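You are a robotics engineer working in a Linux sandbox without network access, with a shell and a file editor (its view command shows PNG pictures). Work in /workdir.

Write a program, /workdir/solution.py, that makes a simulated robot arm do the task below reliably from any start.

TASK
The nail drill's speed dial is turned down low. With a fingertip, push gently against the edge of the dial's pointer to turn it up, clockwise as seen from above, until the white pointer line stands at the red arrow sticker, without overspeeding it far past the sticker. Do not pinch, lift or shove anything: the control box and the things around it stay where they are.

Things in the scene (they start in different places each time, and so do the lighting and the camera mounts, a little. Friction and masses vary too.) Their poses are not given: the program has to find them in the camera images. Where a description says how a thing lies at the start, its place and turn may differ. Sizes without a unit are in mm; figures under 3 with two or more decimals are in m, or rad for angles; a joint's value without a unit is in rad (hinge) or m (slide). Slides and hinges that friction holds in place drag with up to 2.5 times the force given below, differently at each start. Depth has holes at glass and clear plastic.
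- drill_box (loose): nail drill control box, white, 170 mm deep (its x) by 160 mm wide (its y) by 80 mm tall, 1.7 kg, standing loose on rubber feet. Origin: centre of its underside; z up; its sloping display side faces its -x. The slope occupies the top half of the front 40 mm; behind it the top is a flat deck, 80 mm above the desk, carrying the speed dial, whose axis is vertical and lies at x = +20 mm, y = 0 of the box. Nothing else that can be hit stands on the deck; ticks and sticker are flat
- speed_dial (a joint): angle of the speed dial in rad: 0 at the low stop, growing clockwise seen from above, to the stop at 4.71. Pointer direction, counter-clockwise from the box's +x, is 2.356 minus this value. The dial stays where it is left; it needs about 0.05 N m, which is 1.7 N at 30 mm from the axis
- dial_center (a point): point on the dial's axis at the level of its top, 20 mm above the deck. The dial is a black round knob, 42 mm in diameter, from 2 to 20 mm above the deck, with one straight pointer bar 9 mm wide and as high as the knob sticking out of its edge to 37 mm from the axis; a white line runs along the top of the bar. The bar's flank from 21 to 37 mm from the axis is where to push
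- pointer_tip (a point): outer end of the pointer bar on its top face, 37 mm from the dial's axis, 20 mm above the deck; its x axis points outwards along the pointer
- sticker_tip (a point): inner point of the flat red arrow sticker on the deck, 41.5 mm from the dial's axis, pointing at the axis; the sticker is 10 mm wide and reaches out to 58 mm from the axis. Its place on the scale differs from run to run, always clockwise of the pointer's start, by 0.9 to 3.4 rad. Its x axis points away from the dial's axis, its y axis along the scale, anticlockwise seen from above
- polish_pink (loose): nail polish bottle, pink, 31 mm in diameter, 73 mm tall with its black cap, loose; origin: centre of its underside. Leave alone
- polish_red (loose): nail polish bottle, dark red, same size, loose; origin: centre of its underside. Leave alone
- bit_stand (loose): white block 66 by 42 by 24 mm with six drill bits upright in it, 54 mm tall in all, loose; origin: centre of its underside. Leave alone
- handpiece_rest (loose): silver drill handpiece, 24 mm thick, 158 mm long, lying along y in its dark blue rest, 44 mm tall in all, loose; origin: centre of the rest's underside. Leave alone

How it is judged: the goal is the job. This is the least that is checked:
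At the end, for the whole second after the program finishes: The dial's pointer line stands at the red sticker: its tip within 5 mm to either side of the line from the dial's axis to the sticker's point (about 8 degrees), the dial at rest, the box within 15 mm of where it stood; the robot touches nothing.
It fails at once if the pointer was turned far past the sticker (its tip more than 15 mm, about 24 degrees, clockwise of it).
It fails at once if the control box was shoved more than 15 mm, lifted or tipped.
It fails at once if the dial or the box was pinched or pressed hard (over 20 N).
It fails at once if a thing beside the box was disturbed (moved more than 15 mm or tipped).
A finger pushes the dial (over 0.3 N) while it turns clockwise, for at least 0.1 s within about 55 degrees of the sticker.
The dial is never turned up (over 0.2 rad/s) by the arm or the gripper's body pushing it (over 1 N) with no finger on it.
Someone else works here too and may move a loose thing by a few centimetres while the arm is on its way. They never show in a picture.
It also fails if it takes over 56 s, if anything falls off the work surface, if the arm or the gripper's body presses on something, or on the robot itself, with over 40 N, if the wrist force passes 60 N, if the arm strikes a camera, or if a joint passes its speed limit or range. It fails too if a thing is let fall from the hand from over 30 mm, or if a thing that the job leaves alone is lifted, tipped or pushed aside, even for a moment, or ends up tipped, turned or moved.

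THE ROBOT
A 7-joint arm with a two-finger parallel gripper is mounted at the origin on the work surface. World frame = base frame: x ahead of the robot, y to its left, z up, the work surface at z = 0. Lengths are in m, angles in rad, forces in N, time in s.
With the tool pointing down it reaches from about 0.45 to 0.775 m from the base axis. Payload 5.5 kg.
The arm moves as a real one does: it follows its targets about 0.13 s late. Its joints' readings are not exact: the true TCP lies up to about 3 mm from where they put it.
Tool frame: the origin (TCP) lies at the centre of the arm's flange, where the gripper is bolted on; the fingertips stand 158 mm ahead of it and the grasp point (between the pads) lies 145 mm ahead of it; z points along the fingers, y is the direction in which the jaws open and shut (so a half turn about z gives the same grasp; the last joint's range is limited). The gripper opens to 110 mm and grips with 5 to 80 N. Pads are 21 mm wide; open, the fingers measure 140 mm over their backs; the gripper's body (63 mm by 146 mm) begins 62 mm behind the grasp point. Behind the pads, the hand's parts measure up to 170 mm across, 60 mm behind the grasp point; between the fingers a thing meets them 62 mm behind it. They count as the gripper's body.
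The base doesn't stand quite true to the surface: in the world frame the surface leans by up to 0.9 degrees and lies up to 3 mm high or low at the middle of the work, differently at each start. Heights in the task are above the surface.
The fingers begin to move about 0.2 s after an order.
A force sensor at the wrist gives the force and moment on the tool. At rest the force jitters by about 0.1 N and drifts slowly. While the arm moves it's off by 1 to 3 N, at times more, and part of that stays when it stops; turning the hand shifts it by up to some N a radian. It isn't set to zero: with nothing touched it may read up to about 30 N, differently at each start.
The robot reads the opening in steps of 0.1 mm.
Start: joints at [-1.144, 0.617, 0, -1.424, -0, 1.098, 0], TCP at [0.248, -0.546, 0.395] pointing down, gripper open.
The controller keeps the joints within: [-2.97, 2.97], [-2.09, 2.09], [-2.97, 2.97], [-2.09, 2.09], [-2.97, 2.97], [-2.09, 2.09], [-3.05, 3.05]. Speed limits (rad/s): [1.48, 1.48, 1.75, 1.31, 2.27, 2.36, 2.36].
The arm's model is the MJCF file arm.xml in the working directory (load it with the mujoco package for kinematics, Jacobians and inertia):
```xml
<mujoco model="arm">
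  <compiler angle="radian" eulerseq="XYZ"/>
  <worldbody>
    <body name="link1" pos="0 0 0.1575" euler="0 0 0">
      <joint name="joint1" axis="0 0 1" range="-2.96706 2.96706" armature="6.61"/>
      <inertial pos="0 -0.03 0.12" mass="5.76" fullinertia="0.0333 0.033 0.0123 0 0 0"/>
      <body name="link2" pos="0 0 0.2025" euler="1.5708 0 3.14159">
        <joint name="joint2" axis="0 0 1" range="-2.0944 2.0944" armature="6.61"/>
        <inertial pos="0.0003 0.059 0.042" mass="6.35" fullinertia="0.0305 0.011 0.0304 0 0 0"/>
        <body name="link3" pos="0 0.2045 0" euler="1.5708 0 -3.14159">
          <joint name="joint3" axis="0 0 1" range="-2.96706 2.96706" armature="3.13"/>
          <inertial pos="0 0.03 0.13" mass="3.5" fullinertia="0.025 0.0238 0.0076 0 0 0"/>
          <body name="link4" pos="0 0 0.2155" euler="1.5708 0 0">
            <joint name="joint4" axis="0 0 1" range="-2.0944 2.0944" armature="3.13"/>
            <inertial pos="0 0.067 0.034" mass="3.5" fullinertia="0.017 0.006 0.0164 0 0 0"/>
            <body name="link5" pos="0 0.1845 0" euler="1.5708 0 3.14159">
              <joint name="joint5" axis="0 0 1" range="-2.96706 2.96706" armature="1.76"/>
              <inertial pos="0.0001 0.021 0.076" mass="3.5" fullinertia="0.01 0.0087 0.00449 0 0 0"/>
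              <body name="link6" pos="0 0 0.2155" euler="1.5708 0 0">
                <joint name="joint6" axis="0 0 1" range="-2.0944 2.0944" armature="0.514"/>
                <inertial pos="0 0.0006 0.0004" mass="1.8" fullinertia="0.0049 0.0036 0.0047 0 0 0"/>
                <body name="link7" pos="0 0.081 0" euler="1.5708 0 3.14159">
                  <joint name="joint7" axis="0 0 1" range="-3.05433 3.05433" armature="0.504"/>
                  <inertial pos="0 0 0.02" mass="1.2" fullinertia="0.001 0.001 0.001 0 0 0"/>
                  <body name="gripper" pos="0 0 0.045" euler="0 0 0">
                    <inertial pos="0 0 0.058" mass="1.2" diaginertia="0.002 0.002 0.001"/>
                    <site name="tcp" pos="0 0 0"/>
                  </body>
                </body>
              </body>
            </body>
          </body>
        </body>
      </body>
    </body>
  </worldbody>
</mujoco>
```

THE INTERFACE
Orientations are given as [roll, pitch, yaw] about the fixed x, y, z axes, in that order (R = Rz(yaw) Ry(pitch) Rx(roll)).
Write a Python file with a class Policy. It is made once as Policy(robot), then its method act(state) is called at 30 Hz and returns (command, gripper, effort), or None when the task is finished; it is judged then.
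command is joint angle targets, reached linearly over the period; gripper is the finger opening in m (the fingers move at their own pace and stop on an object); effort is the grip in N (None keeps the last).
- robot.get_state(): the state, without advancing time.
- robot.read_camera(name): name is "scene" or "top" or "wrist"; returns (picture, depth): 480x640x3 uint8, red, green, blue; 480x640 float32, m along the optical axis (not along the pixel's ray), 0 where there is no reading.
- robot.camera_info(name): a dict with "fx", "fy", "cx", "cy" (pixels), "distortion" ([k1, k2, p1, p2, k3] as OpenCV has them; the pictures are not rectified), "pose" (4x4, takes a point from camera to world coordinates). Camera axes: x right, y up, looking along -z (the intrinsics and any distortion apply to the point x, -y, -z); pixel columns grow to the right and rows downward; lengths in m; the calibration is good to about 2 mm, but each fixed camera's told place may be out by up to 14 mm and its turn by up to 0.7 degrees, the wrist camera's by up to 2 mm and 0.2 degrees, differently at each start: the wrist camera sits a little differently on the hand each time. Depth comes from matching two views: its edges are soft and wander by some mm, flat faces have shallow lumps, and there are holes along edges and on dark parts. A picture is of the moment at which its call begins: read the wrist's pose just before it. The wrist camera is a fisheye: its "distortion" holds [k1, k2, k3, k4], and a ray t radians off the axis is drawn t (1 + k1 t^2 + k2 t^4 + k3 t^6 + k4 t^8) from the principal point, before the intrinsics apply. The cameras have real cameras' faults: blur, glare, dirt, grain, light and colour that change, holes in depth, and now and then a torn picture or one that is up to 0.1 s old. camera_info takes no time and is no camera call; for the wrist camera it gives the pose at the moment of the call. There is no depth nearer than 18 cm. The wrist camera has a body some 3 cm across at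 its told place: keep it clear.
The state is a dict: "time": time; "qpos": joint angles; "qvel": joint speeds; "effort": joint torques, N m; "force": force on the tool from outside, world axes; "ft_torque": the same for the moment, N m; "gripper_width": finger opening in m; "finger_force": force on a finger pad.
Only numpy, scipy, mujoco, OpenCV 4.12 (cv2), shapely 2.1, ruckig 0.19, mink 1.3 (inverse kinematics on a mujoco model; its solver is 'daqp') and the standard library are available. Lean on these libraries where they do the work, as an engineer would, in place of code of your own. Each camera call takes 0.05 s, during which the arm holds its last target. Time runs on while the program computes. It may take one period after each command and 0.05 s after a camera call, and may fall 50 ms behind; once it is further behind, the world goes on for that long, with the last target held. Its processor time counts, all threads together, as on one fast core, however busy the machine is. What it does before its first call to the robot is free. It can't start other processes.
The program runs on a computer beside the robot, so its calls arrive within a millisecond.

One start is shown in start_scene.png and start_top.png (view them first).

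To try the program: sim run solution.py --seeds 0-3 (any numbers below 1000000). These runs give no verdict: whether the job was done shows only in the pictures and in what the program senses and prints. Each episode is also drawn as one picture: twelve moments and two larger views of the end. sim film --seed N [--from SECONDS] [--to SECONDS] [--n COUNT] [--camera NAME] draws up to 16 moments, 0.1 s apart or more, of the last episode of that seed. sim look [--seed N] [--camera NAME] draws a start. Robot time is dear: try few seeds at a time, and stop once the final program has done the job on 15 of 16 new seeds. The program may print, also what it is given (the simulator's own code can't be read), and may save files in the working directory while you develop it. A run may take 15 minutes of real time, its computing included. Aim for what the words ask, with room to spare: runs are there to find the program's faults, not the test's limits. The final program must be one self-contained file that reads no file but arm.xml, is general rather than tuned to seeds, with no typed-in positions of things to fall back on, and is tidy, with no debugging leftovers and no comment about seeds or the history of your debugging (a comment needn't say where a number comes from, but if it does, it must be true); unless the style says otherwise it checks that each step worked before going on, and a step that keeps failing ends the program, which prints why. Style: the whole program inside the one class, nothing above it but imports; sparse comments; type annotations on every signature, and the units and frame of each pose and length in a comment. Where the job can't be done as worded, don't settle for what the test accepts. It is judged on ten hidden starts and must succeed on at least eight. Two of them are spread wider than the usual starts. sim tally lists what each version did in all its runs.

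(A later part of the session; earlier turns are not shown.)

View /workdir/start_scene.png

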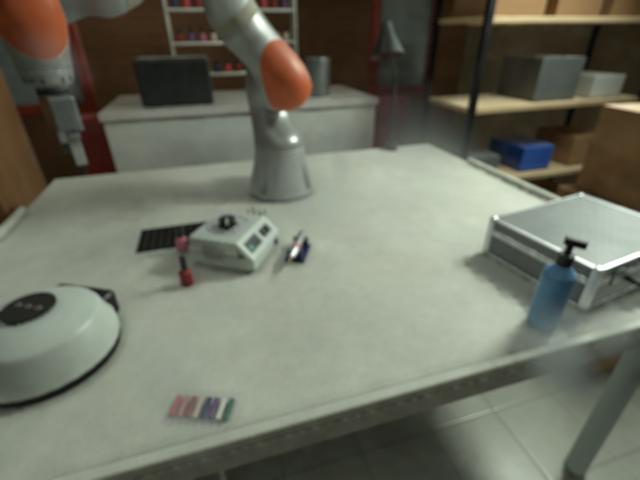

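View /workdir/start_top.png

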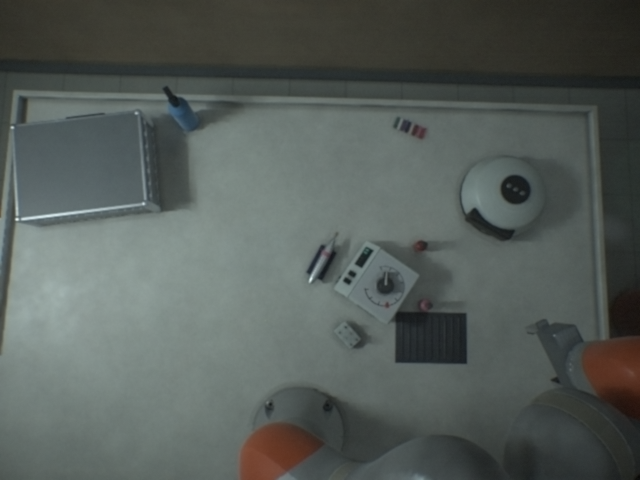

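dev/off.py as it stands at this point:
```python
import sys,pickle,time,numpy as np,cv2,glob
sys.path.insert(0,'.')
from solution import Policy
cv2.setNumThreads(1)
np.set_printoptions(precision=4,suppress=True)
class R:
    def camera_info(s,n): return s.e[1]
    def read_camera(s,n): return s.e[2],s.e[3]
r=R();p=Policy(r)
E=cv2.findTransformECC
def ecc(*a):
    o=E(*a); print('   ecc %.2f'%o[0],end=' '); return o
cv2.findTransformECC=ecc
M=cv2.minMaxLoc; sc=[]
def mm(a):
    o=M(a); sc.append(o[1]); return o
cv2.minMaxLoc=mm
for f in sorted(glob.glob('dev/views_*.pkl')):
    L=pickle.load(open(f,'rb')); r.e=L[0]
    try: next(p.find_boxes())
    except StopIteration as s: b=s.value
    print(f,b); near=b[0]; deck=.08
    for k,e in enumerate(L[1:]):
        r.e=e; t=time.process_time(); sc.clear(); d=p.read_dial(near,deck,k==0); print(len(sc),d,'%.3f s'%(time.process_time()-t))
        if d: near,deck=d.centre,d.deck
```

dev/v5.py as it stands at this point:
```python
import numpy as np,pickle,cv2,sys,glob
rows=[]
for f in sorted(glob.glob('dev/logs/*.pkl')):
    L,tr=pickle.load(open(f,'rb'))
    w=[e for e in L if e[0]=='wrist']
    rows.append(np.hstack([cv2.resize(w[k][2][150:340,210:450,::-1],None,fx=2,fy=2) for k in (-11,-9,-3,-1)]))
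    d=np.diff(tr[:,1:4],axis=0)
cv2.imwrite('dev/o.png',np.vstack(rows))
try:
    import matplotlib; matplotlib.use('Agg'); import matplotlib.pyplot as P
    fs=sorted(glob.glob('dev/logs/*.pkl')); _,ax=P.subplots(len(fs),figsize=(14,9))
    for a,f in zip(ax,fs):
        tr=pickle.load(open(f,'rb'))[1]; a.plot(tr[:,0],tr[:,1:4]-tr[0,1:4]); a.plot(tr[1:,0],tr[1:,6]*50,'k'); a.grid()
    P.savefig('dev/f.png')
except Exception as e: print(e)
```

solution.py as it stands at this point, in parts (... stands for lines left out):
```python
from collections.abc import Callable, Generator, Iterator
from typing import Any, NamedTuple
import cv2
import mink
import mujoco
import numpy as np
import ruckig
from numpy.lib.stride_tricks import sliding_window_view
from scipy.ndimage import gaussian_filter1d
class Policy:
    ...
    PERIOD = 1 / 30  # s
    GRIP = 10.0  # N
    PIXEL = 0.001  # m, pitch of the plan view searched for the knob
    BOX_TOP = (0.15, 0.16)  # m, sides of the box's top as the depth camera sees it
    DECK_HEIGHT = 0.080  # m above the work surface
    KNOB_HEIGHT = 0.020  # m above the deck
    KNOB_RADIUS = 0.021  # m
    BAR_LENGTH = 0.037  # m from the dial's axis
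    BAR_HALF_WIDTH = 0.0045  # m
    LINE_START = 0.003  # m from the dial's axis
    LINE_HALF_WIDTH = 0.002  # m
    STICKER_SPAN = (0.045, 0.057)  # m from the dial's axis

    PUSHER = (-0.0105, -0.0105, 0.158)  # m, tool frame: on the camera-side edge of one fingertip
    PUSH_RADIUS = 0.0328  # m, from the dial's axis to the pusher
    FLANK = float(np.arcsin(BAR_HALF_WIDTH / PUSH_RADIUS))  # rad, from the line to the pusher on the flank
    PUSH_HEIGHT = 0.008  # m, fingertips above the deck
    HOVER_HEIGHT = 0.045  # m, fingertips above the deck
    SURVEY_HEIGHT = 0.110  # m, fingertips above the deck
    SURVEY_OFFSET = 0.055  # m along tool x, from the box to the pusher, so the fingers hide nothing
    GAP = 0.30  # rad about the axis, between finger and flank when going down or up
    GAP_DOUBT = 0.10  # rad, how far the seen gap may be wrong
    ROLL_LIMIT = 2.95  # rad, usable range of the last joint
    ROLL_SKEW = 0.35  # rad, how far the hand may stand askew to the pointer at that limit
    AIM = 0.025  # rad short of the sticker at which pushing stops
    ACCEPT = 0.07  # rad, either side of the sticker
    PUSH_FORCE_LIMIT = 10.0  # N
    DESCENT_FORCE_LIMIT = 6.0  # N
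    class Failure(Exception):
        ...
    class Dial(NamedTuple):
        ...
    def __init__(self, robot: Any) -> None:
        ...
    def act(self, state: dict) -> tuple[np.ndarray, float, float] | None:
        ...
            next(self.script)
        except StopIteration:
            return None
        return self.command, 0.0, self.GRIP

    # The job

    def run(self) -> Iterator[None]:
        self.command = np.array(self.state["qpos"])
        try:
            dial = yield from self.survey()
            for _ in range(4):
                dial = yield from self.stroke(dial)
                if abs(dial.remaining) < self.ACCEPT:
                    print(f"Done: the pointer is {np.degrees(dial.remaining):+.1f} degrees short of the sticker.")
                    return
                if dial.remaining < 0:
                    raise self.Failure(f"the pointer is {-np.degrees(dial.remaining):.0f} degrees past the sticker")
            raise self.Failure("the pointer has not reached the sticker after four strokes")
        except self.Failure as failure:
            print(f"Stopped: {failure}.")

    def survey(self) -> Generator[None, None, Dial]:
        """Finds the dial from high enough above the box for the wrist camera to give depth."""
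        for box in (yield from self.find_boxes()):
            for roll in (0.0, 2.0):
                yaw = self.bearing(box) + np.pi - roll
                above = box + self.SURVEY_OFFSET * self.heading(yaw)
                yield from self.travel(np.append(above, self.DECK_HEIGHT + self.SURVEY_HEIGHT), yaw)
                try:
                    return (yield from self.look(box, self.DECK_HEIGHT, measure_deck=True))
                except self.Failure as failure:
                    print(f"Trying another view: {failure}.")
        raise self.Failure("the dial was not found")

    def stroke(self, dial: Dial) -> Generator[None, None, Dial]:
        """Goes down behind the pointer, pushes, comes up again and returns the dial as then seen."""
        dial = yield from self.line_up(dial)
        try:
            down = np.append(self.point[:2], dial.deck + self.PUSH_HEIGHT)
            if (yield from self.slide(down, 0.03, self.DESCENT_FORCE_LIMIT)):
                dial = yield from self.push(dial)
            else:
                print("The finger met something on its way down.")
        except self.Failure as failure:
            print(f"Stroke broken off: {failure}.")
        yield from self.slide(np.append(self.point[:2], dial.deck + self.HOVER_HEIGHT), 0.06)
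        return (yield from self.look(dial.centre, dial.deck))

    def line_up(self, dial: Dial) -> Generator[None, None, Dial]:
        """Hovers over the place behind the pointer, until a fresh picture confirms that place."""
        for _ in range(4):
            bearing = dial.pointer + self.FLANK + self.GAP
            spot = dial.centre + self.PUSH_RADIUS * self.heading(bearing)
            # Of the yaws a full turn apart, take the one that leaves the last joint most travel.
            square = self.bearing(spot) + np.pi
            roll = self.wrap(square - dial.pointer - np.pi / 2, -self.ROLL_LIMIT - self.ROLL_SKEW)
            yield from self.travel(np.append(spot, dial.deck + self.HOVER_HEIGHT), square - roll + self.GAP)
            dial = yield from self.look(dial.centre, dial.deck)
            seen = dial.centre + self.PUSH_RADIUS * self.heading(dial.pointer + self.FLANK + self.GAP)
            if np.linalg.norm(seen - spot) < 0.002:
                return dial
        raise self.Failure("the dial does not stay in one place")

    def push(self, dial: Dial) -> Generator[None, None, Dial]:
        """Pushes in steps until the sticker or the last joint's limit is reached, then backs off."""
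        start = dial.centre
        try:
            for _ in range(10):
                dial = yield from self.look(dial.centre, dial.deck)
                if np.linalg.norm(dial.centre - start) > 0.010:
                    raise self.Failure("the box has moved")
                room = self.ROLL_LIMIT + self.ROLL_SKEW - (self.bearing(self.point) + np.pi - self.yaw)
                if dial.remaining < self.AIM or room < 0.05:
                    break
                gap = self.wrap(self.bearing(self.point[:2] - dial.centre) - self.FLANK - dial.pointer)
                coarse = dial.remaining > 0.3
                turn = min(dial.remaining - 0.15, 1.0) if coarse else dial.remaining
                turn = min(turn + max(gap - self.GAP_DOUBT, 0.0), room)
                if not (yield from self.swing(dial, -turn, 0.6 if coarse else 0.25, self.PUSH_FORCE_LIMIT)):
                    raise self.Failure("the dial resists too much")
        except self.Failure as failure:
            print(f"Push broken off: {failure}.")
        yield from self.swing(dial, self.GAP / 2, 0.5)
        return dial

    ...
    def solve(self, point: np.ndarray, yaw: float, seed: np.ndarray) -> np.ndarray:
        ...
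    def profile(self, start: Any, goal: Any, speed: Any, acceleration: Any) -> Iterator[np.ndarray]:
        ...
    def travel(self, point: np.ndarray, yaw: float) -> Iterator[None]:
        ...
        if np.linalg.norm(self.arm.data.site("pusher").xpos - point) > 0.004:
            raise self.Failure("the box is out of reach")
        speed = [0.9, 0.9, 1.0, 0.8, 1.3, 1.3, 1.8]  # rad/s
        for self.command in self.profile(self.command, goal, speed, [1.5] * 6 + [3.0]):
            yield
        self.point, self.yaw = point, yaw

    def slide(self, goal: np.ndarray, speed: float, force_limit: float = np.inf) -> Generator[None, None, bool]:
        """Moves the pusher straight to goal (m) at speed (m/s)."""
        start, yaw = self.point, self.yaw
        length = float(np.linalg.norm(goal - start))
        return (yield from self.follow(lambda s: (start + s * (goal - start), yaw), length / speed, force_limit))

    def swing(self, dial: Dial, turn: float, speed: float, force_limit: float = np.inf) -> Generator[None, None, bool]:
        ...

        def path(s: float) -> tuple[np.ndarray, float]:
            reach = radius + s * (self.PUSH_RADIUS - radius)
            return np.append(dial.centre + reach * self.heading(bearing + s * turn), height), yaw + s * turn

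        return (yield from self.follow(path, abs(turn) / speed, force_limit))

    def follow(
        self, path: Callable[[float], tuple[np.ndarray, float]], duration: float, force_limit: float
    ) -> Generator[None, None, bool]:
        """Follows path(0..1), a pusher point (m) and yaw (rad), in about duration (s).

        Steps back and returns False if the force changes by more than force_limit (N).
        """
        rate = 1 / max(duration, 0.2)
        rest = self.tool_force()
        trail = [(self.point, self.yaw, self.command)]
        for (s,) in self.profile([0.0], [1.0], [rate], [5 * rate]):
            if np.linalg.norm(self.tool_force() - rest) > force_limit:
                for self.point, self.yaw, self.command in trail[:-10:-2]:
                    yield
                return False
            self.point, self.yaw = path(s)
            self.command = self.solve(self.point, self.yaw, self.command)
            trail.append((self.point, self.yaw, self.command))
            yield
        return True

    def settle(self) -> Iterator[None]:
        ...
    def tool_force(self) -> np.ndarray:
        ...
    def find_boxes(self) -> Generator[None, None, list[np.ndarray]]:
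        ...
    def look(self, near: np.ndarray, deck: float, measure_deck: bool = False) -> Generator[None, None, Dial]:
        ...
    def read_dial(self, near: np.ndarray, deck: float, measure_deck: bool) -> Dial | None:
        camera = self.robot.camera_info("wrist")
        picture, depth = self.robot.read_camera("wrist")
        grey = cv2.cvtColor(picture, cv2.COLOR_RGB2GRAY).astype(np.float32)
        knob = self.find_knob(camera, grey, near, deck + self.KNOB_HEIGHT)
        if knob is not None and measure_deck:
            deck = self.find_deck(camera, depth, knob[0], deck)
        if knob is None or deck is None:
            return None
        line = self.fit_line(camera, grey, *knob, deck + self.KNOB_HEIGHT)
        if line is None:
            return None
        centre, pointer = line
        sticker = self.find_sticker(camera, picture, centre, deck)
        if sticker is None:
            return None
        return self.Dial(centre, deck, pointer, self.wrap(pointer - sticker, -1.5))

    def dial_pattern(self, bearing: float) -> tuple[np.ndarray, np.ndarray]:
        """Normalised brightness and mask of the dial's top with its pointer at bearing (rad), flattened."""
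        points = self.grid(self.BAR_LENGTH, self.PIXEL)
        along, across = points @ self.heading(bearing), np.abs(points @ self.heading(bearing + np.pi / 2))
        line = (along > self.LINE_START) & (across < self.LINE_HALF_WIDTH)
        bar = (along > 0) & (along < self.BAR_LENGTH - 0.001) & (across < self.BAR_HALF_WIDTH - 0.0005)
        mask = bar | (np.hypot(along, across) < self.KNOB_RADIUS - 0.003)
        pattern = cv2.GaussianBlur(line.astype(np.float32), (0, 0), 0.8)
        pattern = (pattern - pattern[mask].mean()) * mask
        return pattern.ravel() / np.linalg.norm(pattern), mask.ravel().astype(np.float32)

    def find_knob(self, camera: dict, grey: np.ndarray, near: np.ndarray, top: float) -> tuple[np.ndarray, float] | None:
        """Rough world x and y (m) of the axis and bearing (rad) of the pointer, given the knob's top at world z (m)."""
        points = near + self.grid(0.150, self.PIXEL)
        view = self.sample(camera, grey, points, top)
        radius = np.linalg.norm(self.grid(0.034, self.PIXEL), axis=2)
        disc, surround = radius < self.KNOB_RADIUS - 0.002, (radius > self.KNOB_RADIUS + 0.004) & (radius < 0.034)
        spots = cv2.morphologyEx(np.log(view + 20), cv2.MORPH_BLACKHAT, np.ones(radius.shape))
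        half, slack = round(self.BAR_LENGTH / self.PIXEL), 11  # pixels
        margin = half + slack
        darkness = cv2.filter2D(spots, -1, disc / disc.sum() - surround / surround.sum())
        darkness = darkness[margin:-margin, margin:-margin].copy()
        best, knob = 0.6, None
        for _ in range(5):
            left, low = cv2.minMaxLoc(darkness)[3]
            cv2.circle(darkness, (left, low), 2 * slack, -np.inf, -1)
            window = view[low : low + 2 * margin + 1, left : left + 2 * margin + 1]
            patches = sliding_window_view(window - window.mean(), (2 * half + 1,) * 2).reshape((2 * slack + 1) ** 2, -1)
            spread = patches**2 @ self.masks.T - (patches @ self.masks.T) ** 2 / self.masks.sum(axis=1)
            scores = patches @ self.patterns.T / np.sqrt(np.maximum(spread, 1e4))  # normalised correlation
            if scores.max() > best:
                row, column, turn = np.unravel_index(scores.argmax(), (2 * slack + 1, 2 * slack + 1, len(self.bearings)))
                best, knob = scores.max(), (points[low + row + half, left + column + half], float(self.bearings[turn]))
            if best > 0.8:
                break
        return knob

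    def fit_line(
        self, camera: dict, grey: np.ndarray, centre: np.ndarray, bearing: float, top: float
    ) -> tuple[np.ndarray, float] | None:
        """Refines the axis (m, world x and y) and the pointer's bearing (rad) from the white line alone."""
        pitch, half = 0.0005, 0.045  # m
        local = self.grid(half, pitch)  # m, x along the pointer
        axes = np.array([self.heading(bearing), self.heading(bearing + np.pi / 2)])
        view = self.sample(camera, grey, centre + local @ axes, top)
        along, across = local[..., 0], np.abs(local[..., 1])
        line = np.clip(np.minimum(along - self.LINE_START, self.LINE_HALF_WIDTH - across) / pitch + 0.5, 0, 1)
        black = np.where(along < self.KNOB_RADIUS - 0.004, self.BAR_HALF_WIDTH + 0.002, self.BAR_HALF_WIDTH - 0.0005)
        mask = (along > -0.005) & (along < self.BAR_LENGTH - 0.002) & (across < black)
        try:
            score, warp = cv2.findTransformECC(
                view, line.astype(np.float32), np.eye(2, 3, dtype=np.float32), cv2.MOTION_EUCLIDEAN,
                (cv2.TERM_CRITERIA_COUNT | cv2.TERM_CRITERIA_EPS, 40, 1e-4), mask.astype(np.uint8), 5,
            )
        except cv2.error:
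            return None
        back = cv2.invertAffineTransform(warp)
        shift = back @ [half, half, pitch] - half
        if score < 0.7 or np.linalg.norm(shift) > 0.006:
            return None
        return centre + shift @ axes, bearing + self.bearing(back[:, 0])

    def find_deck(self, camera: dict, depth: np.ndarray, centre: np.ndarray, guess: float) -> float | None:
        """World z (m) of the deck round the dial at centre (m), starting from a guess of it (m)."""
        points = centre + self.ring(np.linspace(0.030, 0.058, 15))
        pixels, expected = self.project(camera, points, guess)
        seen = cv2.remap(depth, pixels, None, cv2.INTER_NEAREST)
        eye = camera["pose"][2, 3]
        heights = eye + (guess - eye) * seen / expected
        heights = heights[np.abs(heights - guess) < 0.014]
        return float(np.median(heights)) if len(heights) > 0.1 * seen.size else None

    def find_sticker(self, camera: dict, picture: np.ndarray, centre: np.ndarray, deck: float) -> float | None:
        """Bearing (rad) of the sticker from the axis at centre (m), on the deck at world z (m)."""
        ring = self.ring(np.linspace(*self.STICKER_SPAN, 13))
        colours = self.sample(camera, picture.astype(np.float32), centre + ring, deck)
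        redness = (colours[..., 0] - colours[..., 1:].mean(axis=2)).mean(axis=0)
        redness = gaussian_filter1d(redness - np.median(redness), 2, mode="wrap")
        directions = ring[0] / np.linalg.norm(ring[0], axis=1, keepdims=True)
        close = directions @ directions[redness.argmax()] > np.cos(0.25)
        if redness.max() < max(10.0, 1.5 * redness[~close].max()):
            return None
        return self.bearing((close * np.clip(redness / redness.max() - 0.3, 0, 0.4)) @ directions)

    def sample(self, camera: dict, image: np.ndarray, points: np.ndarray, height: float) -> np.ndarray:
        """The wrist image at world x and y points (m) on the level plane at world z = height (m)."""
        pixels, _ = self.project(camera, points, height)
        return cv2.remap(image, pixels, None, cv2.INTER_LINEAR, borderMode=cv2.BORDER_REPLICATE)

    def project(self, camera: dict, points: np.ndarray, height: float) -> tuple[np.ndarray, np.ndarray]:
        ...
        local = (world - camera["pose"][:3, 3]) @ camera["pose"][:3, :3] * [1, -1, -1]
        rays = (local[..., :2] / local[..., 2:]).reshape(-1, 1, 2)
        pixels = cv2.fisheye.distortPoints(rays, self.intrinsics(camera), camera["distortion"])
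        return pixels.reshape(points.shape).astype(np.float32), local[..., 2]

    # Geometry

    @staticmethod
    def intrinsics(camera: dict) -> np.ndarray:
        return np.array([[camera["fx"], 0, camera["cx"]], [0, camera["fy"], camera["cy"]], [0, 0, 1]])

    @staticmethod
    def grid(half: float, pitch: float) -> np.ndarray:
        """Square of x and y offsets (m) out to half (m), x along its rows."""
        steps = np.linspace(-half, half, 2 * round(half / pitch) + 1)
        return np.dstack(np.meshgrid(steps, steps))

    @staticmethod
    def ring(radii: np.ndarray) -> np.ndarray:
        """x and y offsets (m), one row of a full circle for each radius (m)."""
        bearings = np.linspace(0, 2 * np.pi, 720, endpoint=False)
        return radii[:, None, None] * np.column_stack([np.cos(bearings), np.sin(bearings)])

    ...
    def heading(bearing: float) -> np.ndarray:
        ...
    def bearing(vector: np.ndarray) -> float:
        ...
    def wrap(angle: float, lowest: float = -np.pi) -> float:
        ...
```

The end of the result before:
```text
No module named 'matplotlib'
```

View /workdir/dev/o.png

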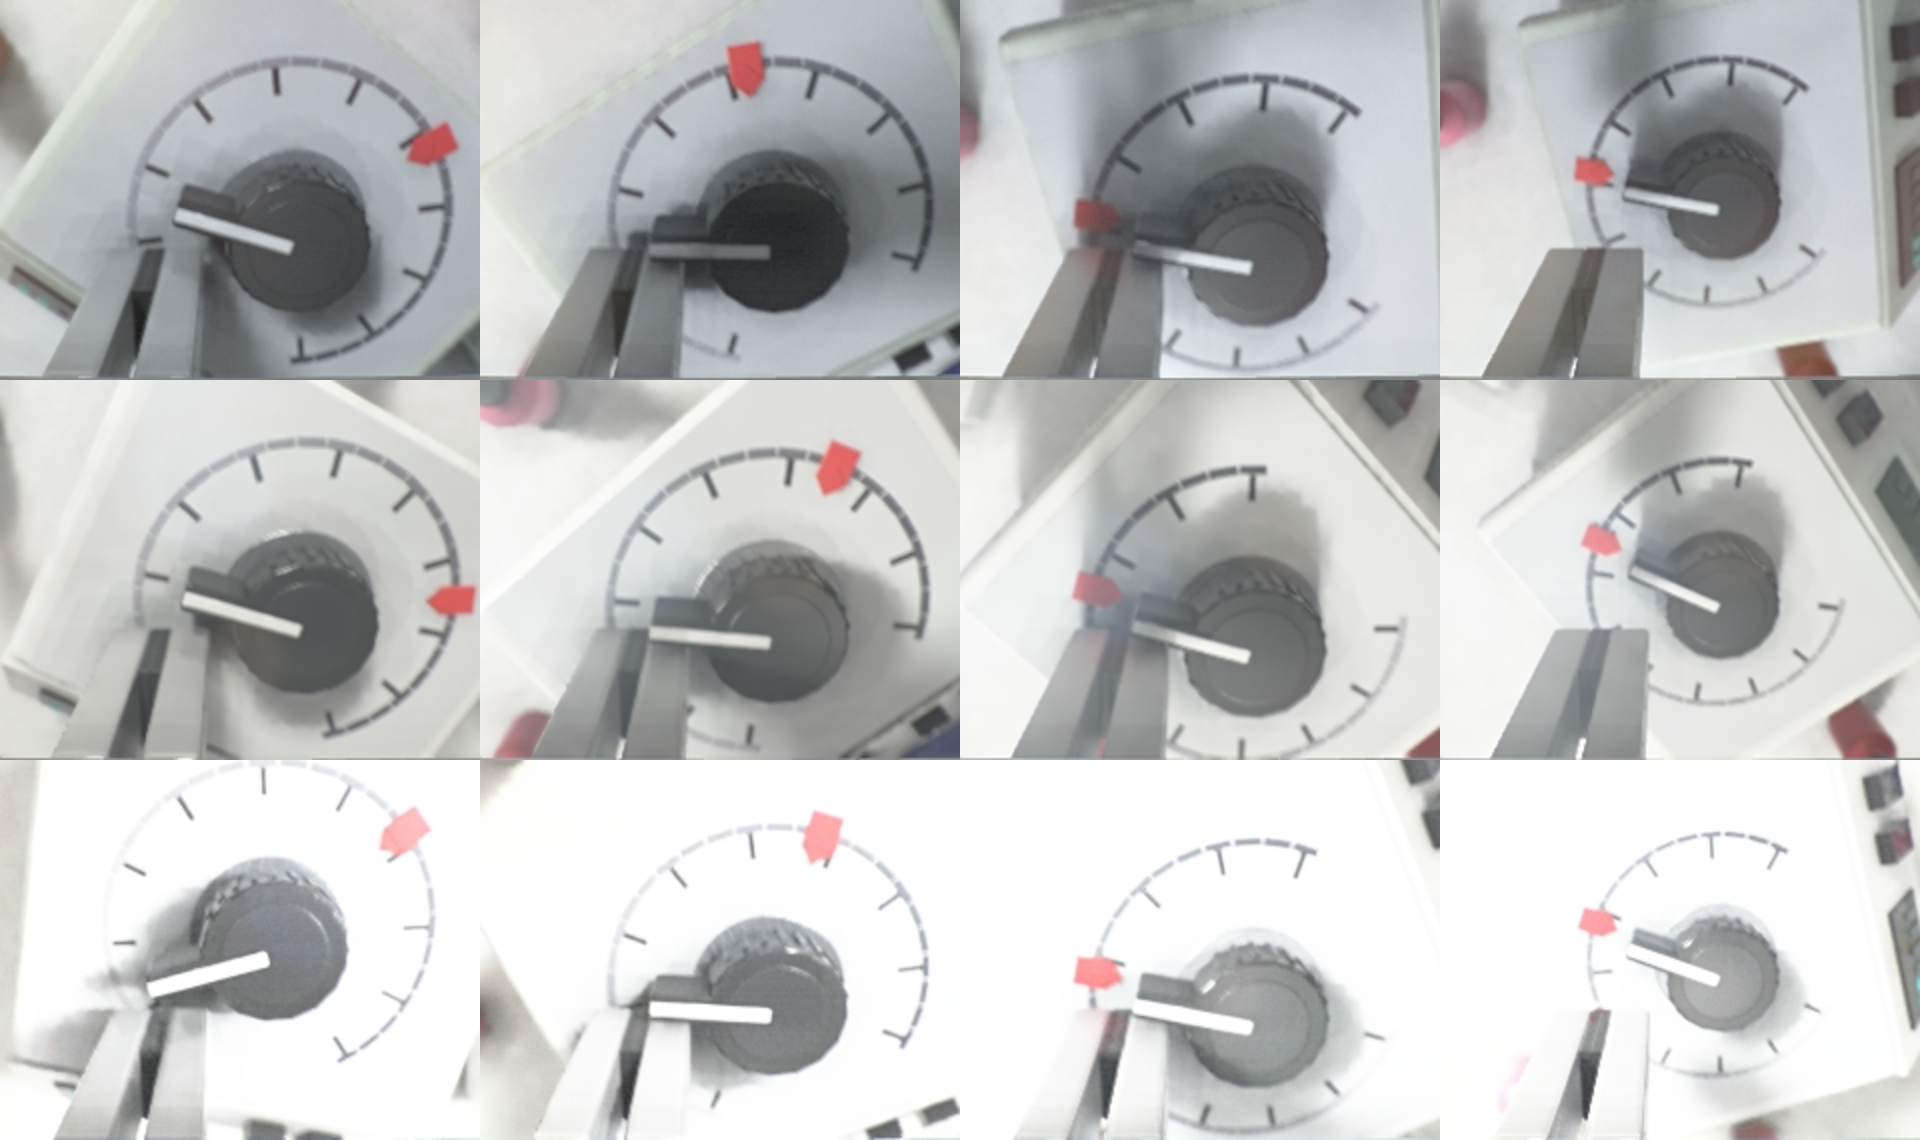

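```bash
cd /workdir; cat > dev/ed.py <<'E'
s=open('solution.py').read()
def rep(a,b):
    global s
    assert a in s,a
    s=s.replace(a,b)
a=s.index("    def run(");b=s.index("    def line_up(")
s=s[:a]+'''    def run(self) -> Iterator[None]:
        self.command = np.array(self.state["qpos"])
        try:
            boxes = yield from self.find_boxes()
            dial = yield from self.survey(boxes)
            for _ in range(5):
                try:
                    dial = yield from self.stroke(dial)
                except self.Failure as failure:
                    print(f"Looking for the dial again: {failure}.")
                    dial = yield from self.survey([dial.centre])
                if abs(dial.remaining) < self.ACCEPT:
                    print(f"Done: the pointer stands {-np.degrees(dial.remaining):+.1f} degrees from the sticker.")
                    return
                if dial.remaining < 0:
                    raise self.Failure(f"the pointer is {-np.degrees(dial.remaining):.0f} degrees past the sticker")
            raise self.Failure("the pointer has not reached the sticker after five strokes")
        except self.Failure as failure:
            print(f"Stopped: {failure}.")

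    def survey(self, places: list[np.ndarray]) -> Generator[None, None, Dial]:
        """Seeks the dial at each place (m, world x and y), from high enough for the wrist camera to give depth."""
        for place in places:
            for roll in (0.0, 1.5, -1.5):
                yaw = self.bearing(place) + np.pi - roll
                above = place + self.SURVEY_OFFSET * self.heading(yaw)
                try:
                    yield from self.travel(np.append(above, self.DECK_HEIGHT + self.SURVEY_HEIGHT), yaw)
                    return (yield from self.look(place, self.DECK_HEIGHT, measure_deck=True))
                except self.Failure as failure:
                    print(f"This view is no use: {failure}.")
        raise self.Failure("the dial was not found")

    def stroke(self, dial: Dial) -> Generator[None, None, Dial]:
        """Goes down behind the pointer, pushes, comes up again and returns the dial as then seen."""
        dial = yield from self.line_up(dial)
        if (yield from self.slide(dial.deck + self.PUSH_HEIGHT, 0.03, self.DESCENT_FORCE_LIMIT)):
            dial = yield from self.push(dial)
        else:
            print("The finger met something on its way down.")
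        yield from self.slide(dial.deck + self.HOVER_HEIGHT, 0.06)
        return (yield from self.look(dial.centre, dial.deck))

'''+s[b:]
rep('''        start = dial.centre
        try:
            for _ in range(10):
                dial = yield from self.look(dial.centre, dial.deck)
                if np.linalg.norm(dial.centre - start) > 0.010:
                    raise self.Failure("the box has moved")
''','''        try:
            for _ in range(10):
                seen = yield from self.look(dial.centre, dial.deck)
                if np.linalg.norm(seen.centre - dial.centre) > 0.006:
                    print("The box is not where it was; lifting off.")
                    return seen
                dial = seen
''')
a=s.index("    def slide(");b=s.index("    def follow(")
s=s[:a]+'''    def slide(self, height: float, speed: float, force_limit: float = np.inf) -> Generator[None, None, bool]:
        """Moves the pusher straight up or down to world z = height (m) at speed (m/s)."""
        start, yaw, rise = self.point, self.yaw, height - self.point[2]
        return (yield from self.follow(lambda s: (start + [0, 0, s * rise], yaw), abs(rise) / speed, force_limit))

    def swing(self, dial: Dial, turn: float, speed: float, force_limit: float = np.inf) -> Generator[None, None, bool]:
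        """Carries the hand round the dial's axis by turn (rad, anticlockwise) at speed (rad/s)."""
        offset, height, yaw = self.point[:2] - dial.centre, self.point[2], self.yaw
        bearing, radius = self.bearing(offset), np.linalg.norm(offset)
        skew = self.wrap(yaw - (bearing - self.FLANK + np.pi / 2))

        def path(s: float) -> tuple[np.ndarray, float]:
            reach = radius + s * (self.PUSH_RADIUS - radius)
            point = np.append(dial.centre + reach * self.heading(bearing + s * turn), height)
            return point, yaw + s * (turn - skew)

        return (yield from self.follow(path, abs(turn) / speed, force_limit))

'''+s[b:]
rep('''        redness = (colours[..., 0] - colours[..., 1:].mean(axis=2)).mean(axis=0)
''','''        redness = ((colours[..., 0] - colours[..., 1:].mean(axis=2)) / (colours[..., 0] + 30)).mean(axis=0)
''')
rep("max(10.0, 1.5","max(0.035, 1.5")
rep('''        grey = cv2.cvtColor(picture, cv2.COLOR_RGB2GRAY).astype(np.float32)
''','''        # On a log scale the line keeps its contrast in the hand's shadow.
        grey = np.log(cv2.cvtColor(picture, cv2.COLOR_RGB2GRAY).astype(np.float32) + 10)
''')
rep("np.log(view + 20)","view")
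rep("np.maximum(spread, 1e4)","np.maximum(spread, 1.0)")
rep('''        view = self.sample(camera, grey, centre + local @ axes, top)
''','''        view = self.sample(camera, grey, centre + local @ axes, top)
        view = cv2.morphologyEx(view, cv2.MORPH_TOPHAT, np.ones((19, 1)))  # keeps only thin bright stripes
''')
open('solution.py','w').write(s)
E
cp solution.py dev/old.py; python dev/ed.py
cat > dev/stress.py <<'E'
import sys,pickle,numpy as np,cv2,glob,importlib
sys.path[:0]=['.','dev']
cv2.setNumThreads(1)
class R:
    def camera_info(s,n): return s.e[1]
    def read_camera(s,n): return s.im,s.e[3].astype(np.float32)
r=R()
W=[e for f in sorted(glob.glob('dev/logs/*.pkl')) for e in pickle.load(open(f,'rb'))[0][1::2] if e[0]=='wrist' and e[4][3]][:60]
Y,X=np.indices((480,640))
def aug(kind,im,px,g):
    f=im.astype(np.float32)
    if kind=='shadow':
        a=g.uniform(0,6.28); d=(X-px[0])*np.cos(a)+(Y-px[1])*np.sin(a)+g.uniform(-12,12)
        f*=(0.4+0.6/(1+np.exp(-np.clip(d,-50,50)/2)))[...,None]
    if kind=='blur': f=cv2.GaussianBlur(f,(0,0),2.2)
    if kind=='dark': f=f*.3+g.normal(0,5,f.shape)
    if kind=='bright': f=f*1.35
    if kind=='glare':
        c=px+g.uniform(-40,40,2); w=.75*np.exp(-((X-c[0])**2+(Y-c[1])**2)/2/35**2)[...,None]; f=f*(1-w)+255*w
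    if kind=='dirt':
        c=px+g.uniform(-30,30,2); w=.8*np.exp(-((X-c[0])**2+(Y-c[1])**2)/2/22**2)[...,None]; f=f*(1-w)+w*(.5*cv2.GaussianBlur(f,(0,0),6)+.5*np.array([90,75,55]))
    return np.clip(f,0,255).astype(np.uint8)
for mod in sys.argv[1:]:
    p=importlib.import_module(mod).Policy(r)
    for kind in ['none','shadow','blur','dark','bright','glare','dirt','moved']:
        g=np.random.default_rng(0); E=[];miss=0
        for e in W:
            near,deck,m,ref=e[4]; r.e=e
            px=p.project(e[1],(ref[0]+.02*p.heading(ref[2]))[None,None],ref[1]+.02)[0][0,0]
            r.im=aug(kind,e[2],px,g)
            d=p.read_dial(ref[0]+(g.uniform(-.085,.085,2) if kind=='moved' else 0),ref[1],False)
            if d is None: miss+=1
            else: E.append([np.linalg.norm(d.centre-ref[0])*1e3,abs(p.wrap(d.pointer-ref[2])),abs(d.remaining-ref[3])])
        print(mod,kind,'miss',miss,'/',len(W),'max',np.max(E,0).round(3),'mean',np.mean(E,0).round(3))
E
OPENBLAS_NUM_THREADS=1 python dev/stress.py old solution
cat > dev/ik.py <<'E'
import sys,numpy as np,time
sys.path.insert(0,'.')
from solution import Policy
p=Policy(None); q0=np.array([-1.144,.617,0,-1.424,0,1.098,0])
def go(g,rec):
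    for _ in g:
        p.arm.update(p.command); s=p.arm.data.site('pusher'); rec.append(np.r_[p.command,s.xpos,np.degrees(np.arccos(-s.xmat[8])),np.linalg.norm(s.xpos-p.point)]); p.state={'qpos':p.command,'force':np.zeros(3)}
for r in (.38,.41,.44,.5,.7,.75,.78,.8):
  for az,ptr in ((-.5,1.),(.6,-.5),(0,-1.4)):
    p.command=q0; p.state={'qpos':q0,'force':np.zeros(3)}; c=r*p.heading(az); A=[];B=[]
    try:
        yaw=az+np.pi; go(p.travel(np.append(c+.055*p.heading(yaw),.19),yaw),A)
        spot=c+p.PUSH_RADIUS*p.heading(ptr+p.FLANK); sq=p.bearing(spot)+np.pi; roll=p.wrap(sq-ptr-np.pi/2,-3.3)
        go(p.travel(np.append(spot,.125),sq-roll),A); go(p.slide(.088,.03),B)
        t=time.process_time();n=len(B); go(p.swing(p.Dial(c,.08,0,0),-min(3.4,3.3-roll),.6),B); t=(time.process_time()-t)/(len(B)-n)
        A=np.array(A);B=np.array(B); v=(abs(np.diff(np.vstack([A,B])[:,:7],axis=0))*30/[1.48,1.48,1.75,1.31,2.27,2.36,2.36]).max()
        print(r,az,'minz %.3f tilt %.1f err %.1f mm speed %.2f  %.1f ms'%(A[:,9].min(),B[:,10].max(),B[:,11].max()*1e3,v,t*1e3),abs(B[:,:7]).max(0).round(2))
    except p.Failure as e: print(r,az,e)
E
python dev/ik.py
```

```text
old none miss 0 / 25 max [0.025 0.002 0.002] mean [0.011 0.001 0.001]
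old shadow miss 19 / 25 max [8.944 0.046 0.03 ] mean [2.609 0.014 0.016]
old blur miss 1 / 25 max [0.95  0.033 0.027] mean [0.382 0.008 0.007]
old dark miss 0 / 25 max [0.151 0.003 0.005] mean [0.048 0.001 0.001]
old bright miss 2 / 25 max [0.392 0.005 0.012] mean [0.11  0.001 0.003]
old glare miss 14 / 25 max [0.443 0.008 0.008] mean [0.185 0.004 0.003]
old dirt miss 1 / 25 max [5.229 0.008 0.043] mean [0.544 0.002 0.005]
old moved miss 0 / 25 max [0.033 0.001 0.002] mean [0.011 0.001 0.001]
solution none miss 0 / 25 max [0.337 0.008 0.007] mean [0.15  0.002 0.002]
solution shadow miss 10 / 25 max [9.879 0.028 0.049] mean [0.919 0.008 0.008]
solution blur miss 2 / 25 max [0.937 0.015 0.027] mean [0.311 0.004 0.006]
solution dark miss 0 / 25 max [0.439 0.006 0.008] mean [0.177 0.002 0.003]
solution bright miss 2 / 25 max [2.529 0.009 0.014] mean [0.315 0.003 0.003]
solution glare miss 13 / 25 max [40.545  3.128  2.027] mean [3.732 0.262 0.173]
solution dirt miss 1 / 25 max [3.601 0.01  0.029] mean [0.448 0.003 0.005]
solution moved miss 0 / 25 max [0.356 0.007 0.006] mean [0.149 0.002 0.002]
0.38 -0.5 minz 0.125 tilt 10.7 err 0.6 mm speed 0.60  2.4 ms [0.61 0.56 0.   2.05 0.   0.79 2.93]
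0.38 0.6 minz 0.125 tilt 6.7 err 0.4 mm speed 0.76  2.6 ms [0.52 0.56 0.   2.05 0.   0.64 2.93]
0.38 0 minz 0.125 tilt 6.8 err 0.4 mm speed 0.76  2.9 ms [0.11 0.56 0.   2.05 0.   0.68 2.93]
0.41 -0.5 minz 0.125 tilt 4.7 err 0.3 mm speed 0.60  2.2 ms [0.6  0.6  0.   2.05 0.   0.69 2.93]
0.41 0.6 minz 0.125 tilt 0.7 err 0.0 mm speed 0.76  2.1 ms [0.53 0.58 0.   2.05 0.   0.65 2.93]
0.41 0 minz 0.125 tilt 0.7 err 0.0 mm speed 0.76  2.7 ms [0.1  0.57 0.   2.05 0.   0.63 2.93]
0.44 -0.5 minz 0.125 tilt 0.0 err 0.0 mm speed 0.60  2.1 ms [0.59 0.64 0.   2.04 0.   0.63 2.93]
0.44 0.6 minz 0.125 tilt 0.0 err 0.0 mm speed 0.76  2.1 ms [0.53 0.63 0.   1.98 0.   0.69 2.93]
0.44 0 minz 0.125 tilt 0.0 err 0.0 mm speed 0.76  2.1 ms [0.09 0.61 0.   1.98 0.   0.67 2.93]
0.5 -0.5 minz 0.125 tilt 0.0 err 0.0 mm speed 0.60  2.2 ms [0.58 0.73 0.   1.86 0.   0.72 2.93]
0.5 0.6 minz 0.125 tilt 0.0 err 0.0 mm speed 0.76  2.1 ms [0.54 0.71 0.   1.8  0.   0.78 2.93]
0.5 0 minz 0.125 tilt 0.0 err 0.0 mm speed 0.76  1.7 ms [0.08 0.7  0.   1.8  0.   0.76 2.93]
0.7 -0.5 minz 0.125 tilt 0.0 err 0.0 mm speed 0.59  1.8 ms [0.56 1.14 0.   1.14 0.   1.15 2.94]
0.7 0.6 minz 0.125 tilt 0.0 err 0.0 mm speed 0.76  1.7 ms [0.56 1.1  0.   1.04 0.   1.17 2.94]
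0.7 0 minz 0.125 tilt 0.0 err 0.0 mm speed 0.76  1.8 ms [0.06 1.08 0.   1.04 0.   1.14 2.94]
0.75 -0.5 minz 0.125 tilt 0.0 err 0.0 mm speed 0.59  1.9 ms [0.55 1.32 0.   0.89 0.   1.34 2.94]
0.75 0.6 minz 0.125 tilt 0.0 err 0.0 mm speed 0.76  1.7 ms [0.56 1.26 0.   0.76 0.   1.33 2.94]
0.75 0 minz 0.125 tilt 0.0 err 0.0 mm speed 0.76  1.8 ms [0.05 1.22 0.   0.76 0.   1.29 2.94]
0.78 -0.5 minz 0.125 tilt 4.4 err 0.2 mm speed 0.59  1.9 ms [0.55 1.36 0.   0.71 0.   1.38 2.94]
0.78 0.6 minz 0.125 tilt 2.3 err 0.1 mm speed 0.76  1.8 ms [0.56 1.36 0.   0.53 0.   1.39 2.94]
0.78 0 minz 0.125 tilt 0.2 err 0.0 mm speed 0.76  1.9 ms [0.05 1.36 0.   0.53 0.   1.42 2.94]
0.8 -0.5 minz 0.125 tilt 8.4 err 0.5 mm speed 0.59  1.9 ms [0.55 1.36 0.   0.55 0.   1.38 2.94]
0.8 0.6 minz 0.125 tilt 6.2 err 0.3 mm speed 0.76  1.7 ms [0.56 1.36 0.   0.4  0.   1.35 2.94]
0.8 0 minz 0.125 tilt 4.2 err 0.2 mm speed 0.76  1.6 ms [0.05 1.36 0.   0.4  0.   1.35 2.94]
```

```bash
cd /workdir; cat > dev/ed.py <<'E'
s=open('solution.py').read()
def rep(a,b):
    global s
    assert a in s,a
    s=s.replace(a,b)
rep('''        best, knob = 0.6, None
''','''        stripes = self.stripes(view, (7, 7))
        best, knob = 0.55, None
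''')
rep('''            left, low = cv2.minMaxLoc(darkness)[3]
''','''            _, contrast, _, (left, low) = cv2.minMaxLoc(darkness)
            if contrast < 0.08:
                break
''')
rep("window = view[low","window = stripes[low")
rep("sliding_window_view(window - window.mean(), ","sliding_window_view(window, ")
rep('''        view = self.sample(camera, grey, centre + local @ axes, top)
        view = cv2.morphologyEx(view, cv2.MORPH_TOPHAT, np.ones((19, 1)))  # keeps only thin bright stripes
''','''        view = self.sample(camera, grey, centre + local @ axes, top)
        radius = np.linalg.norm(local, axis=2)
        face, surround = radius < self.KNOB_RADIUS, (radius > self.KNOB_RADIUS + 0.005) & (radius < 0.035)
        if np.median(view[face]) > np.median(view[surround]) - 0.1:
            return None
        view = self.stripes(view, (15, 1))
''')
rep('''    def find_deck(''','''    @staticmethod
    def stripes(view: np.ndarray, window: tuple[int, int]) -> np.ndarray:
        """Bright features narrower than window (pixels), scaled from 0 to 1 whatever their lighting."""
        thin = cv2.morphologyEx(view, cv2.MORPH_TOPHAT, np.ones(window))
        return thin / np.maximum(cv2.dilate(thin, np.ones((max(window),) * 2)), 0.25)

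    def find_deck(''')
open('solution.py','w').write(s)
E
python dev/ed.py; OPENBLAS_NUM_THREADS=1 python dev/stress.py solution
```

```text
solution none miss 0 / 25 max [0.631 0.009 0.011] mean [0.138 0.002 0.002]
solution shadow miss 4 / 25 max [0.999 0.048 0.044] mean [0.307 0.01  0.009]
solution blur miss 0 / 25 max [1.208 0.018 0.032] mean [0.503 0.005 0.008]
solution dark miss 16 / 25 max [0.275 0.003 0.004] mean [0.136 0.001 0.002]
solution bright miss 2 / 25 max [1.064 0.009 0.016] mean [0.239 0.003 0.003]
solution glare miss 9 / 25 max [107.564   3.128   2.024] mean [16.091  0.268  0.366]
solution dirt miss 0 / 25 max [0.445 0.011 0.01 ] mean [0.212 0.003 0.004]
solution moved miss 0 / 25 max [0.655 0.009 0.011] mean [0.138 0.002 0.002]
```

```bash
cd /workdir; python - <<'E'
s=open('dev/stress.py').read()
s=s.replace("            if d is None: miss+=1","""            bad=d is None or np.linalg.norm(d.centre-ref[0])>.003
            if bad:
                t=r.im[int(px[1])-90:int(px[1])+90,int(px[0])-90:int(px[0])+110,::-1].copy()
                cv2.putText(t,kind+(' miss ' if d is None else ' BAD ')+str(info),(2,12),0,.36,(255,0,0)); T.append(t)
            elif info: S.append(info[-1])
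            info.clear()
            if d is None: miss+=1""").replace("for mod in","""T=[];info=[]
EE=cv2.findTransformECC
def ecc(*a):
    o=EE(*a); info.append(round(o[0],2)); return o
cv2.findTransformECC=ecc
for mod in""").replace("E=[];miss=0","E=[];miss=0;S=[]").replace("print(mod,kind,","print(mod,kind,'ecc',np.percentile(S,[0,20]),")
s+="""
T+=[T[0]*0]*(-len(T)%8); cv2.imwrite('dev/o.png',np.vstack([np.hstack(T[i:i+8]) for i in range(0,len(T),8)]))
"""
open('dev/stress.py','w').write(s)
s=open('solution.py').read()
s=s.replace("grey = np.log(cv2.cvtColor(picture, cv2.COLOR_RGB2GRAY).astype(np.float32) + 10)","grey = np.log(cv2.GaussianBlur(picture.mean(axis=2, dtype=np.float32), (0, 0), 0.8) + 20)")
open('solution.py','w').write(s)
E
OPENBLAS_NUM_THREADS=1 python dev/stress.py solution
```

View /workdir/dev/o.png

```text
solution none ecc [0.95 0.96] miss 0 / 25 max [0.629 0.009 0.01 ] mean [0.158 0.002 0.003]
solution shadow ecc [0.83 0.95] miss 3 / 25 max [40.506  3.137  2.05 ] mean [2.17  0.153 0.103]
solution blur ecc [0.76 0.86] miss 0 / 25 max [1.34  0.02  0.037] mean [0.522 0.005 0.008]
solution dark ecc [0.92 0.96] miss 0 / 25 max [0.735 0.009 0.011] mean [0.153 0.002 0.003]
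solution bright ecc [0.78 0.94] miss 2 / 25 max [0.769 0.009 0.015] mean [0.257 0.002 0.004]
solution glare ecc [0.83  0.914] miss 7 / 25 max [110.592   3.13    2.321] mean [25.626  0.555  0.528]
solution dirt ecc [0.93 0.95] miss 0 / 25 max [0.439 0.011 0.013] mean [0.234 0.003 0.004]
solution moved ecc [0.95 0.96] miss 0 / 25 max [0.629 0.009 0.009] mean [0.156 0.002 0.002]
```

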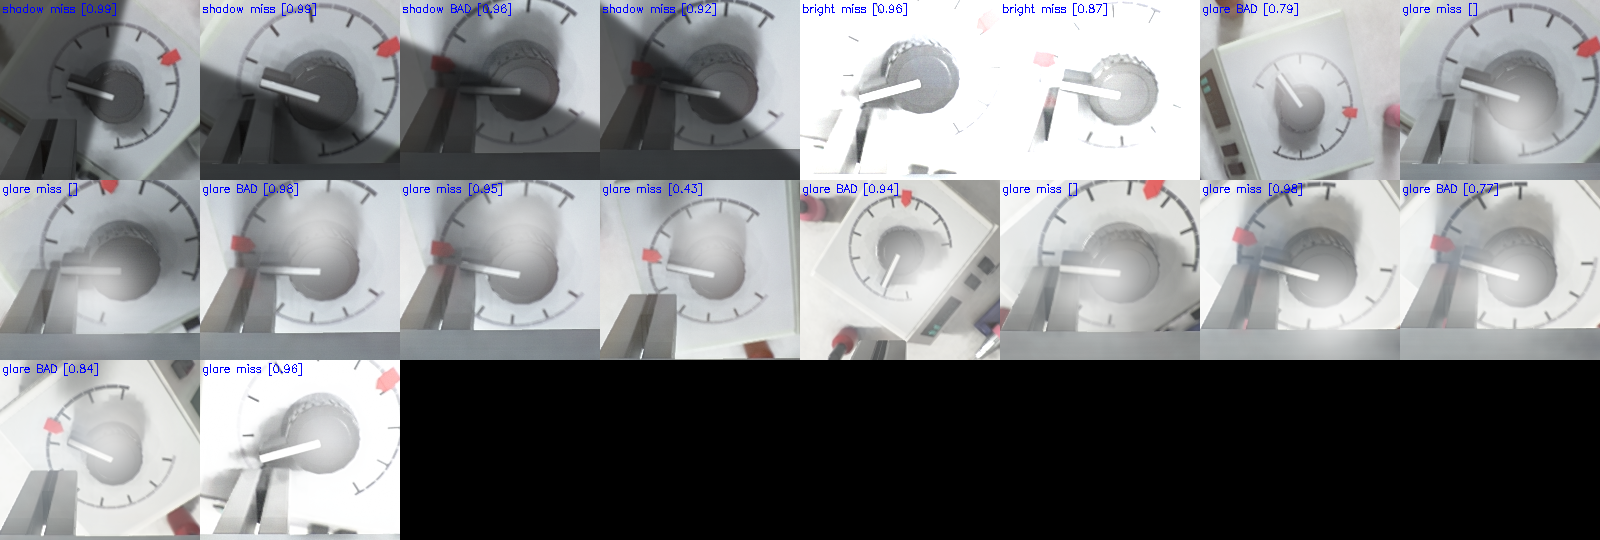

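```bash
cd /workdir; cat > dev/ed.py <<'E'
s=open('solution.py').read()
def rep(a,b):
    global s
    assert a in s,a
    s=s.replace(a,b)
a=s.index("        knob = self.find_knob(");b=s.index("    def dial_pattern(")
s=s[:a]+'''        for rough, bearing in self.find_knobs(camera, grey, near, deck + self.KNOB_HEIGHT):
            level = self.find_deck(camera, depth, rough, deck) if measure_deck else deck
            if level is None:
                continue
            line = self.fit_line(camera, grey, rough, bearing, level + self.KNOB_HEIGHT)
            if line is None:
                continue
            centre, pointer = line
            sticker = self.find_sticker(camera, picture, centre, level)
            if sticker is not None and self.is_knob(camera, grey, centre, level + self.KNOB_HEIGHT):
                return self.Dial(centre, level, pointer, self.wrap(pointer - sticker, -1.5))
        return None

'''+s[b:]
a=s.index("    def find_knob(");b=s.index("    def fit_line(")
s=s[:a]+'''    def find_knobs(self, camera: dict, grey: np.ndarray, near: np.ndarray, top: float) -> Iterator[tuple[np.ndarray, float]]:
        """Candidates for the axis (m, world x and y) and the pointer's bearing (rad), on the plane z = top (m)."""
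        points = near + self.grid(0.150, self.PIXEL)
        view = self.sample(camera, grey, points, top)
        stripes = self.stripes(view, (7, 7))
        radius = np.linalg.norm(self.grid(0.034, self.PIXEL), axis=2)
        disc, surround = radius < self.KNOB_RADIUS - 0.002, (radius > self.KNOB_RADIUS + 0.004) & (radius < 0.034)
        spots = cv2.morphologyEx(view, cv2.MORPH_BLACKHAT, np.ones(radius.shape))
        half, slack = round(self.BAR_LENGTH / self.PIXEL), 11  # pixels
        margin, span = half + slack, 2 * slack + 1
        darkness = cv2.filter2D(spots, -1, disc / disc.sum() - surround / surround.sum())
        darkness = darkness[margin:-margin, margin:-margin].copy()
        corners = [(len(darkness) // 2,) * 2]  # where it is expected, then the darkest round spots
        for _ in range(5):
            corners.append(cv2.minMaxLoc(darkness)[3])
            cv2.circle(darkness, corners[-1], span, -np.inf, -1)
        for left, low in corners:
            window = stripes[low : low + 2 * margin + 1, left : left + 2 * margin + 1]
            patches = sliding_window_view(window, (2 * half + 1,) * 2).reshape(span**2, -1)
            spread = patches**2 @ self.masks.T - (patches @ self.masks.T) ** 2 / self.masks.sum(axis=1)
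            scores = patches @ self.patterns.T / np.sqrt(np.maximum(spread, 1.0))  # normalised correlation
            row, column, turn = np.unravel_index(scores.argmax(), (span, span, len(self.bearings)))
            if scores.max() > 0.55 and max(abs(row - slack), abs(column - slack)) < slack:
                yield points[low + row + half, left + column + half], float(self.bearings[turn])

    def is_knob(self, camera: dict, grey: np.ndarray, centre: np.ndarray, top: float) -> bool:
        """Whether the picture brightens at the knob's rim most of the way round centre (m), at world z = top (m)."""
        view = self.sample(camera, grey, centre + self.ring(self.KNOB_RADIUS + np.array([-0.003, 0.004, 0.011])), top)
        return bool(np.mean(view[1:].max(axis=0) > view[0] + 0.06) > 0.65)

'''+s[b:]
rep('''        radius = np.linalg.norm(local, axis=2)
        face, surround = radius < self.KNOB_RADIUS, (radius > self.KNOB_RADIUS + 0.005) & (radius < 0.035)
        if np.median(view[face]) > np.median(view[surround]) - 0.1:
            return None
        view = self.stripes(view, (15, 1))
''','')
rep("view = self.sample(camera, grey, centre + local @ axes, top)","view = self.stripes(self.sample(camera, grey, centre + local @ axes, top), (15, 1))")
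a=s.index("        ring = self.ring(np.linspace(*self.STICKER_SPAN");b=s.index("    def sample(")
s=s[:a]+'''        ring = self.ring(np.linspace(self.STICKER_BANDS[:, 0], self.STICKER_BANDS[:, 1], 6).T.ravel())
        colours = self.sample(camera, picture.astype(np.float32), centre + ring, deck)
        bands = ((colours[..., 0] - colours[..., 1:].mean(axis=2)) / (colours[..., 0] + 30)).reshape(4, 6, -1).mean(axis=1)
        inside, point, body, outside = gaussian_filter1d(bands - np.median(bands), 2, axis=1, mode="wrap")
        redness = np.minimum(point, body) - np.maximum(inside, outside).clip(0)
        directions = ring[0] / np.linalg.norm(ring[0], axis=1, keepdims=True)
        peak = redness.argmax()
        close = directions @ directions[peak] > np.cos(0.25)
        if redness[peak] < max(0.03, 1.5 * redness[~close].max()):
            return None
        return self.bearing((close * np.clip((point + body) / (point + body)[peak] - 0.3, 0, 0.4)) @ directions)

'''+s[b:]
rep("    STICKER_SPAN = (0.045, 0.057)  # m from the dial's axis\n","    # m from the dial's axis: short of the sticker, its inner half, its outer half, beyond it\n    STICKER_BANDS = np.array([[0.034, 0.039], [0.045, 0.050], [0.051, 0.056], [0.061, 0.064]])\n")
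open('solution.py','w').write(s)
E
python dev/ed.py; OPENBLAS_NUM_THREADS=1 python dev/stress.py solution;  OPENBLAS_NUM_THREADS=1 python dev/off.py
```

```text
solution none ecc [0.95 0.96] miss 0 / 25 max [0.629 0.009 0.012] mean [0.158 0.002 0.003]
solution shadow ecc [0.83 0.95] miss 0 / 25 max [1.018 0.054 0.054] mean [0.359 0.011 0.009]
solution blur ecc [0.76 0.86] miss 0 / 25 max [1.34  0.02  0.038] mean [0.522 0.005 0.008]
solution dark ecc [0.92 0.96] miss 0 / 25 max [0.735 0.009 0.011] mean [0.153 0.002 0.003]
solution bright ecc [0.78  0.936] miss 1 / 25 max [0.769 0.009 0.015] mean [0.26  0.002 0.004]
solution glare ecc [0.83  0.922] miss 3 / 25 max [0.8   0.009 0.013] mean [0.327 0.003 0.005]
solution dirt ecc [0.93 0.95] miss 0 / 25 max [0.439 0.011 0.015] mean [0.234 0.003 0.004]
solution moved ecc [0.95 0.96] miss 0 / 25 max [0.629 0.009 0.012] mean [0.156 0.002 0.002]
dev/views_0.pkl [array([ 0.4934, -0.0936])]
   ecc 0.96 5 Dial(centre=array([ 0.4892, -0.0734]), deck=0.07807156987963959, pointer=-3.1373264637128493, remaining=1.4066244978715297) 0.127 s
   ecc 0.97 5 Dial(centre=array([ 0.4867, -0.0737]), deck=0.07807156987963959, pointer=-3.138072103150659, remaining=1.4157533894611536) 0.105 s
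   ecc 0.97 5 Dial(centre=array([ 0.4867, -0.0738]), deck=0.07807156987963959, pointer=-3.135679911477961, remaining=1.419259576326521) 0.101 s
   ecc 0.99 5 Dial(centre=array([ 0.4867, -0.0719]), deck=0.07807156987963959, pointer=-3.1351369960517665, remaining=1.4188277939760665) 0.089 s
dev/views_1.pkl [array([0.5089, 0.0464])]
   ecc 0.73    ecc 0.96 5 Dial(centre=array([0.4834, 0.0503]), deck=0.08347469397724727, pointer=-1.433801375307591, remaining=2.7315597785532937) 0.183 s
   ecc 0.97 5 Dial(centre=array([0.4822, 0.051 ]), deck=0.08347469397724727, pointer=-1.4333675587330772, remaining=2.737205153993358) 0.086 s
   ecc 0.98 5 Dial(centre=array([0.4822, 0.0508]), deck=0.08347469397724727, pointer=-1.4330710298162712, remaining=2.7387225510502446) 0.086 s
   ecc 0.98 5 Dial(centre=array([0.4833, 0.0522]), deck=0.08347469397724727, pointer=-1.435431991681905, remaining=2.7329924093943143) 0.088 s
dev/views_2.pkl [array([ 0.6084, -0.0521])]
   ecc 0.98 5 Dial(centre=array([ 0.6024, -0.0483]), deck=0.07781106035233971, pointer=2.5926470437789524, remaining=2.79617629903068) 0.091 s
   ecc 0.98 5 Dial(centre=array([ 0.6018, -0.0467]), deck=0.07781106035233971, pointer=2.5912848969692552, remaining=2.795738939992786) 0.089 s
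   ecc 0.99 5 Dial(centre=array([ 0.6018, -0.0467]), deck=0.07781106035233971, pointer=2.5867790987486208, remaining=2.792196416464071) 0.090 s
   ecc 0.99 5 Dial(centre=array([ 0.6036, -0.0464]), deck=0.07781106035233971, pointer=2.59203379021531, remaining=2.793864408702351) 0.083 s
dev/views_3.pkl [array([0.5944, 0.1557]), array([ 0.6458, -0.5368])]
   ecc 0.99 5 Dial(centre=array([0.6066, 0.1248]), deck=0.07843294502302861, pointer=0.91083831165116, remaining=2.286882420570155) 0.090 s
   ecc 0.98 5 Dial(centre=array([0.6076, 0.1238]), deck=0.07843294502302861, pointer=0.9133439826512681, remaining=2.2949770884994867) 0.067 s
   ecc 0.99 5 Dial(centre=array([0.6079, 0.1238]), deck=0.07843294502302861, pointer=0.9127071184305446, remaining=2.297301356704069) 0.067 s
   ecc 0.98 5 Dial(centre=array([0.6076, 0.1228]), deck=0.07843294502302861, pointer=0.9142811306485878, remaining=2.297467319570713) 0.068 s
```

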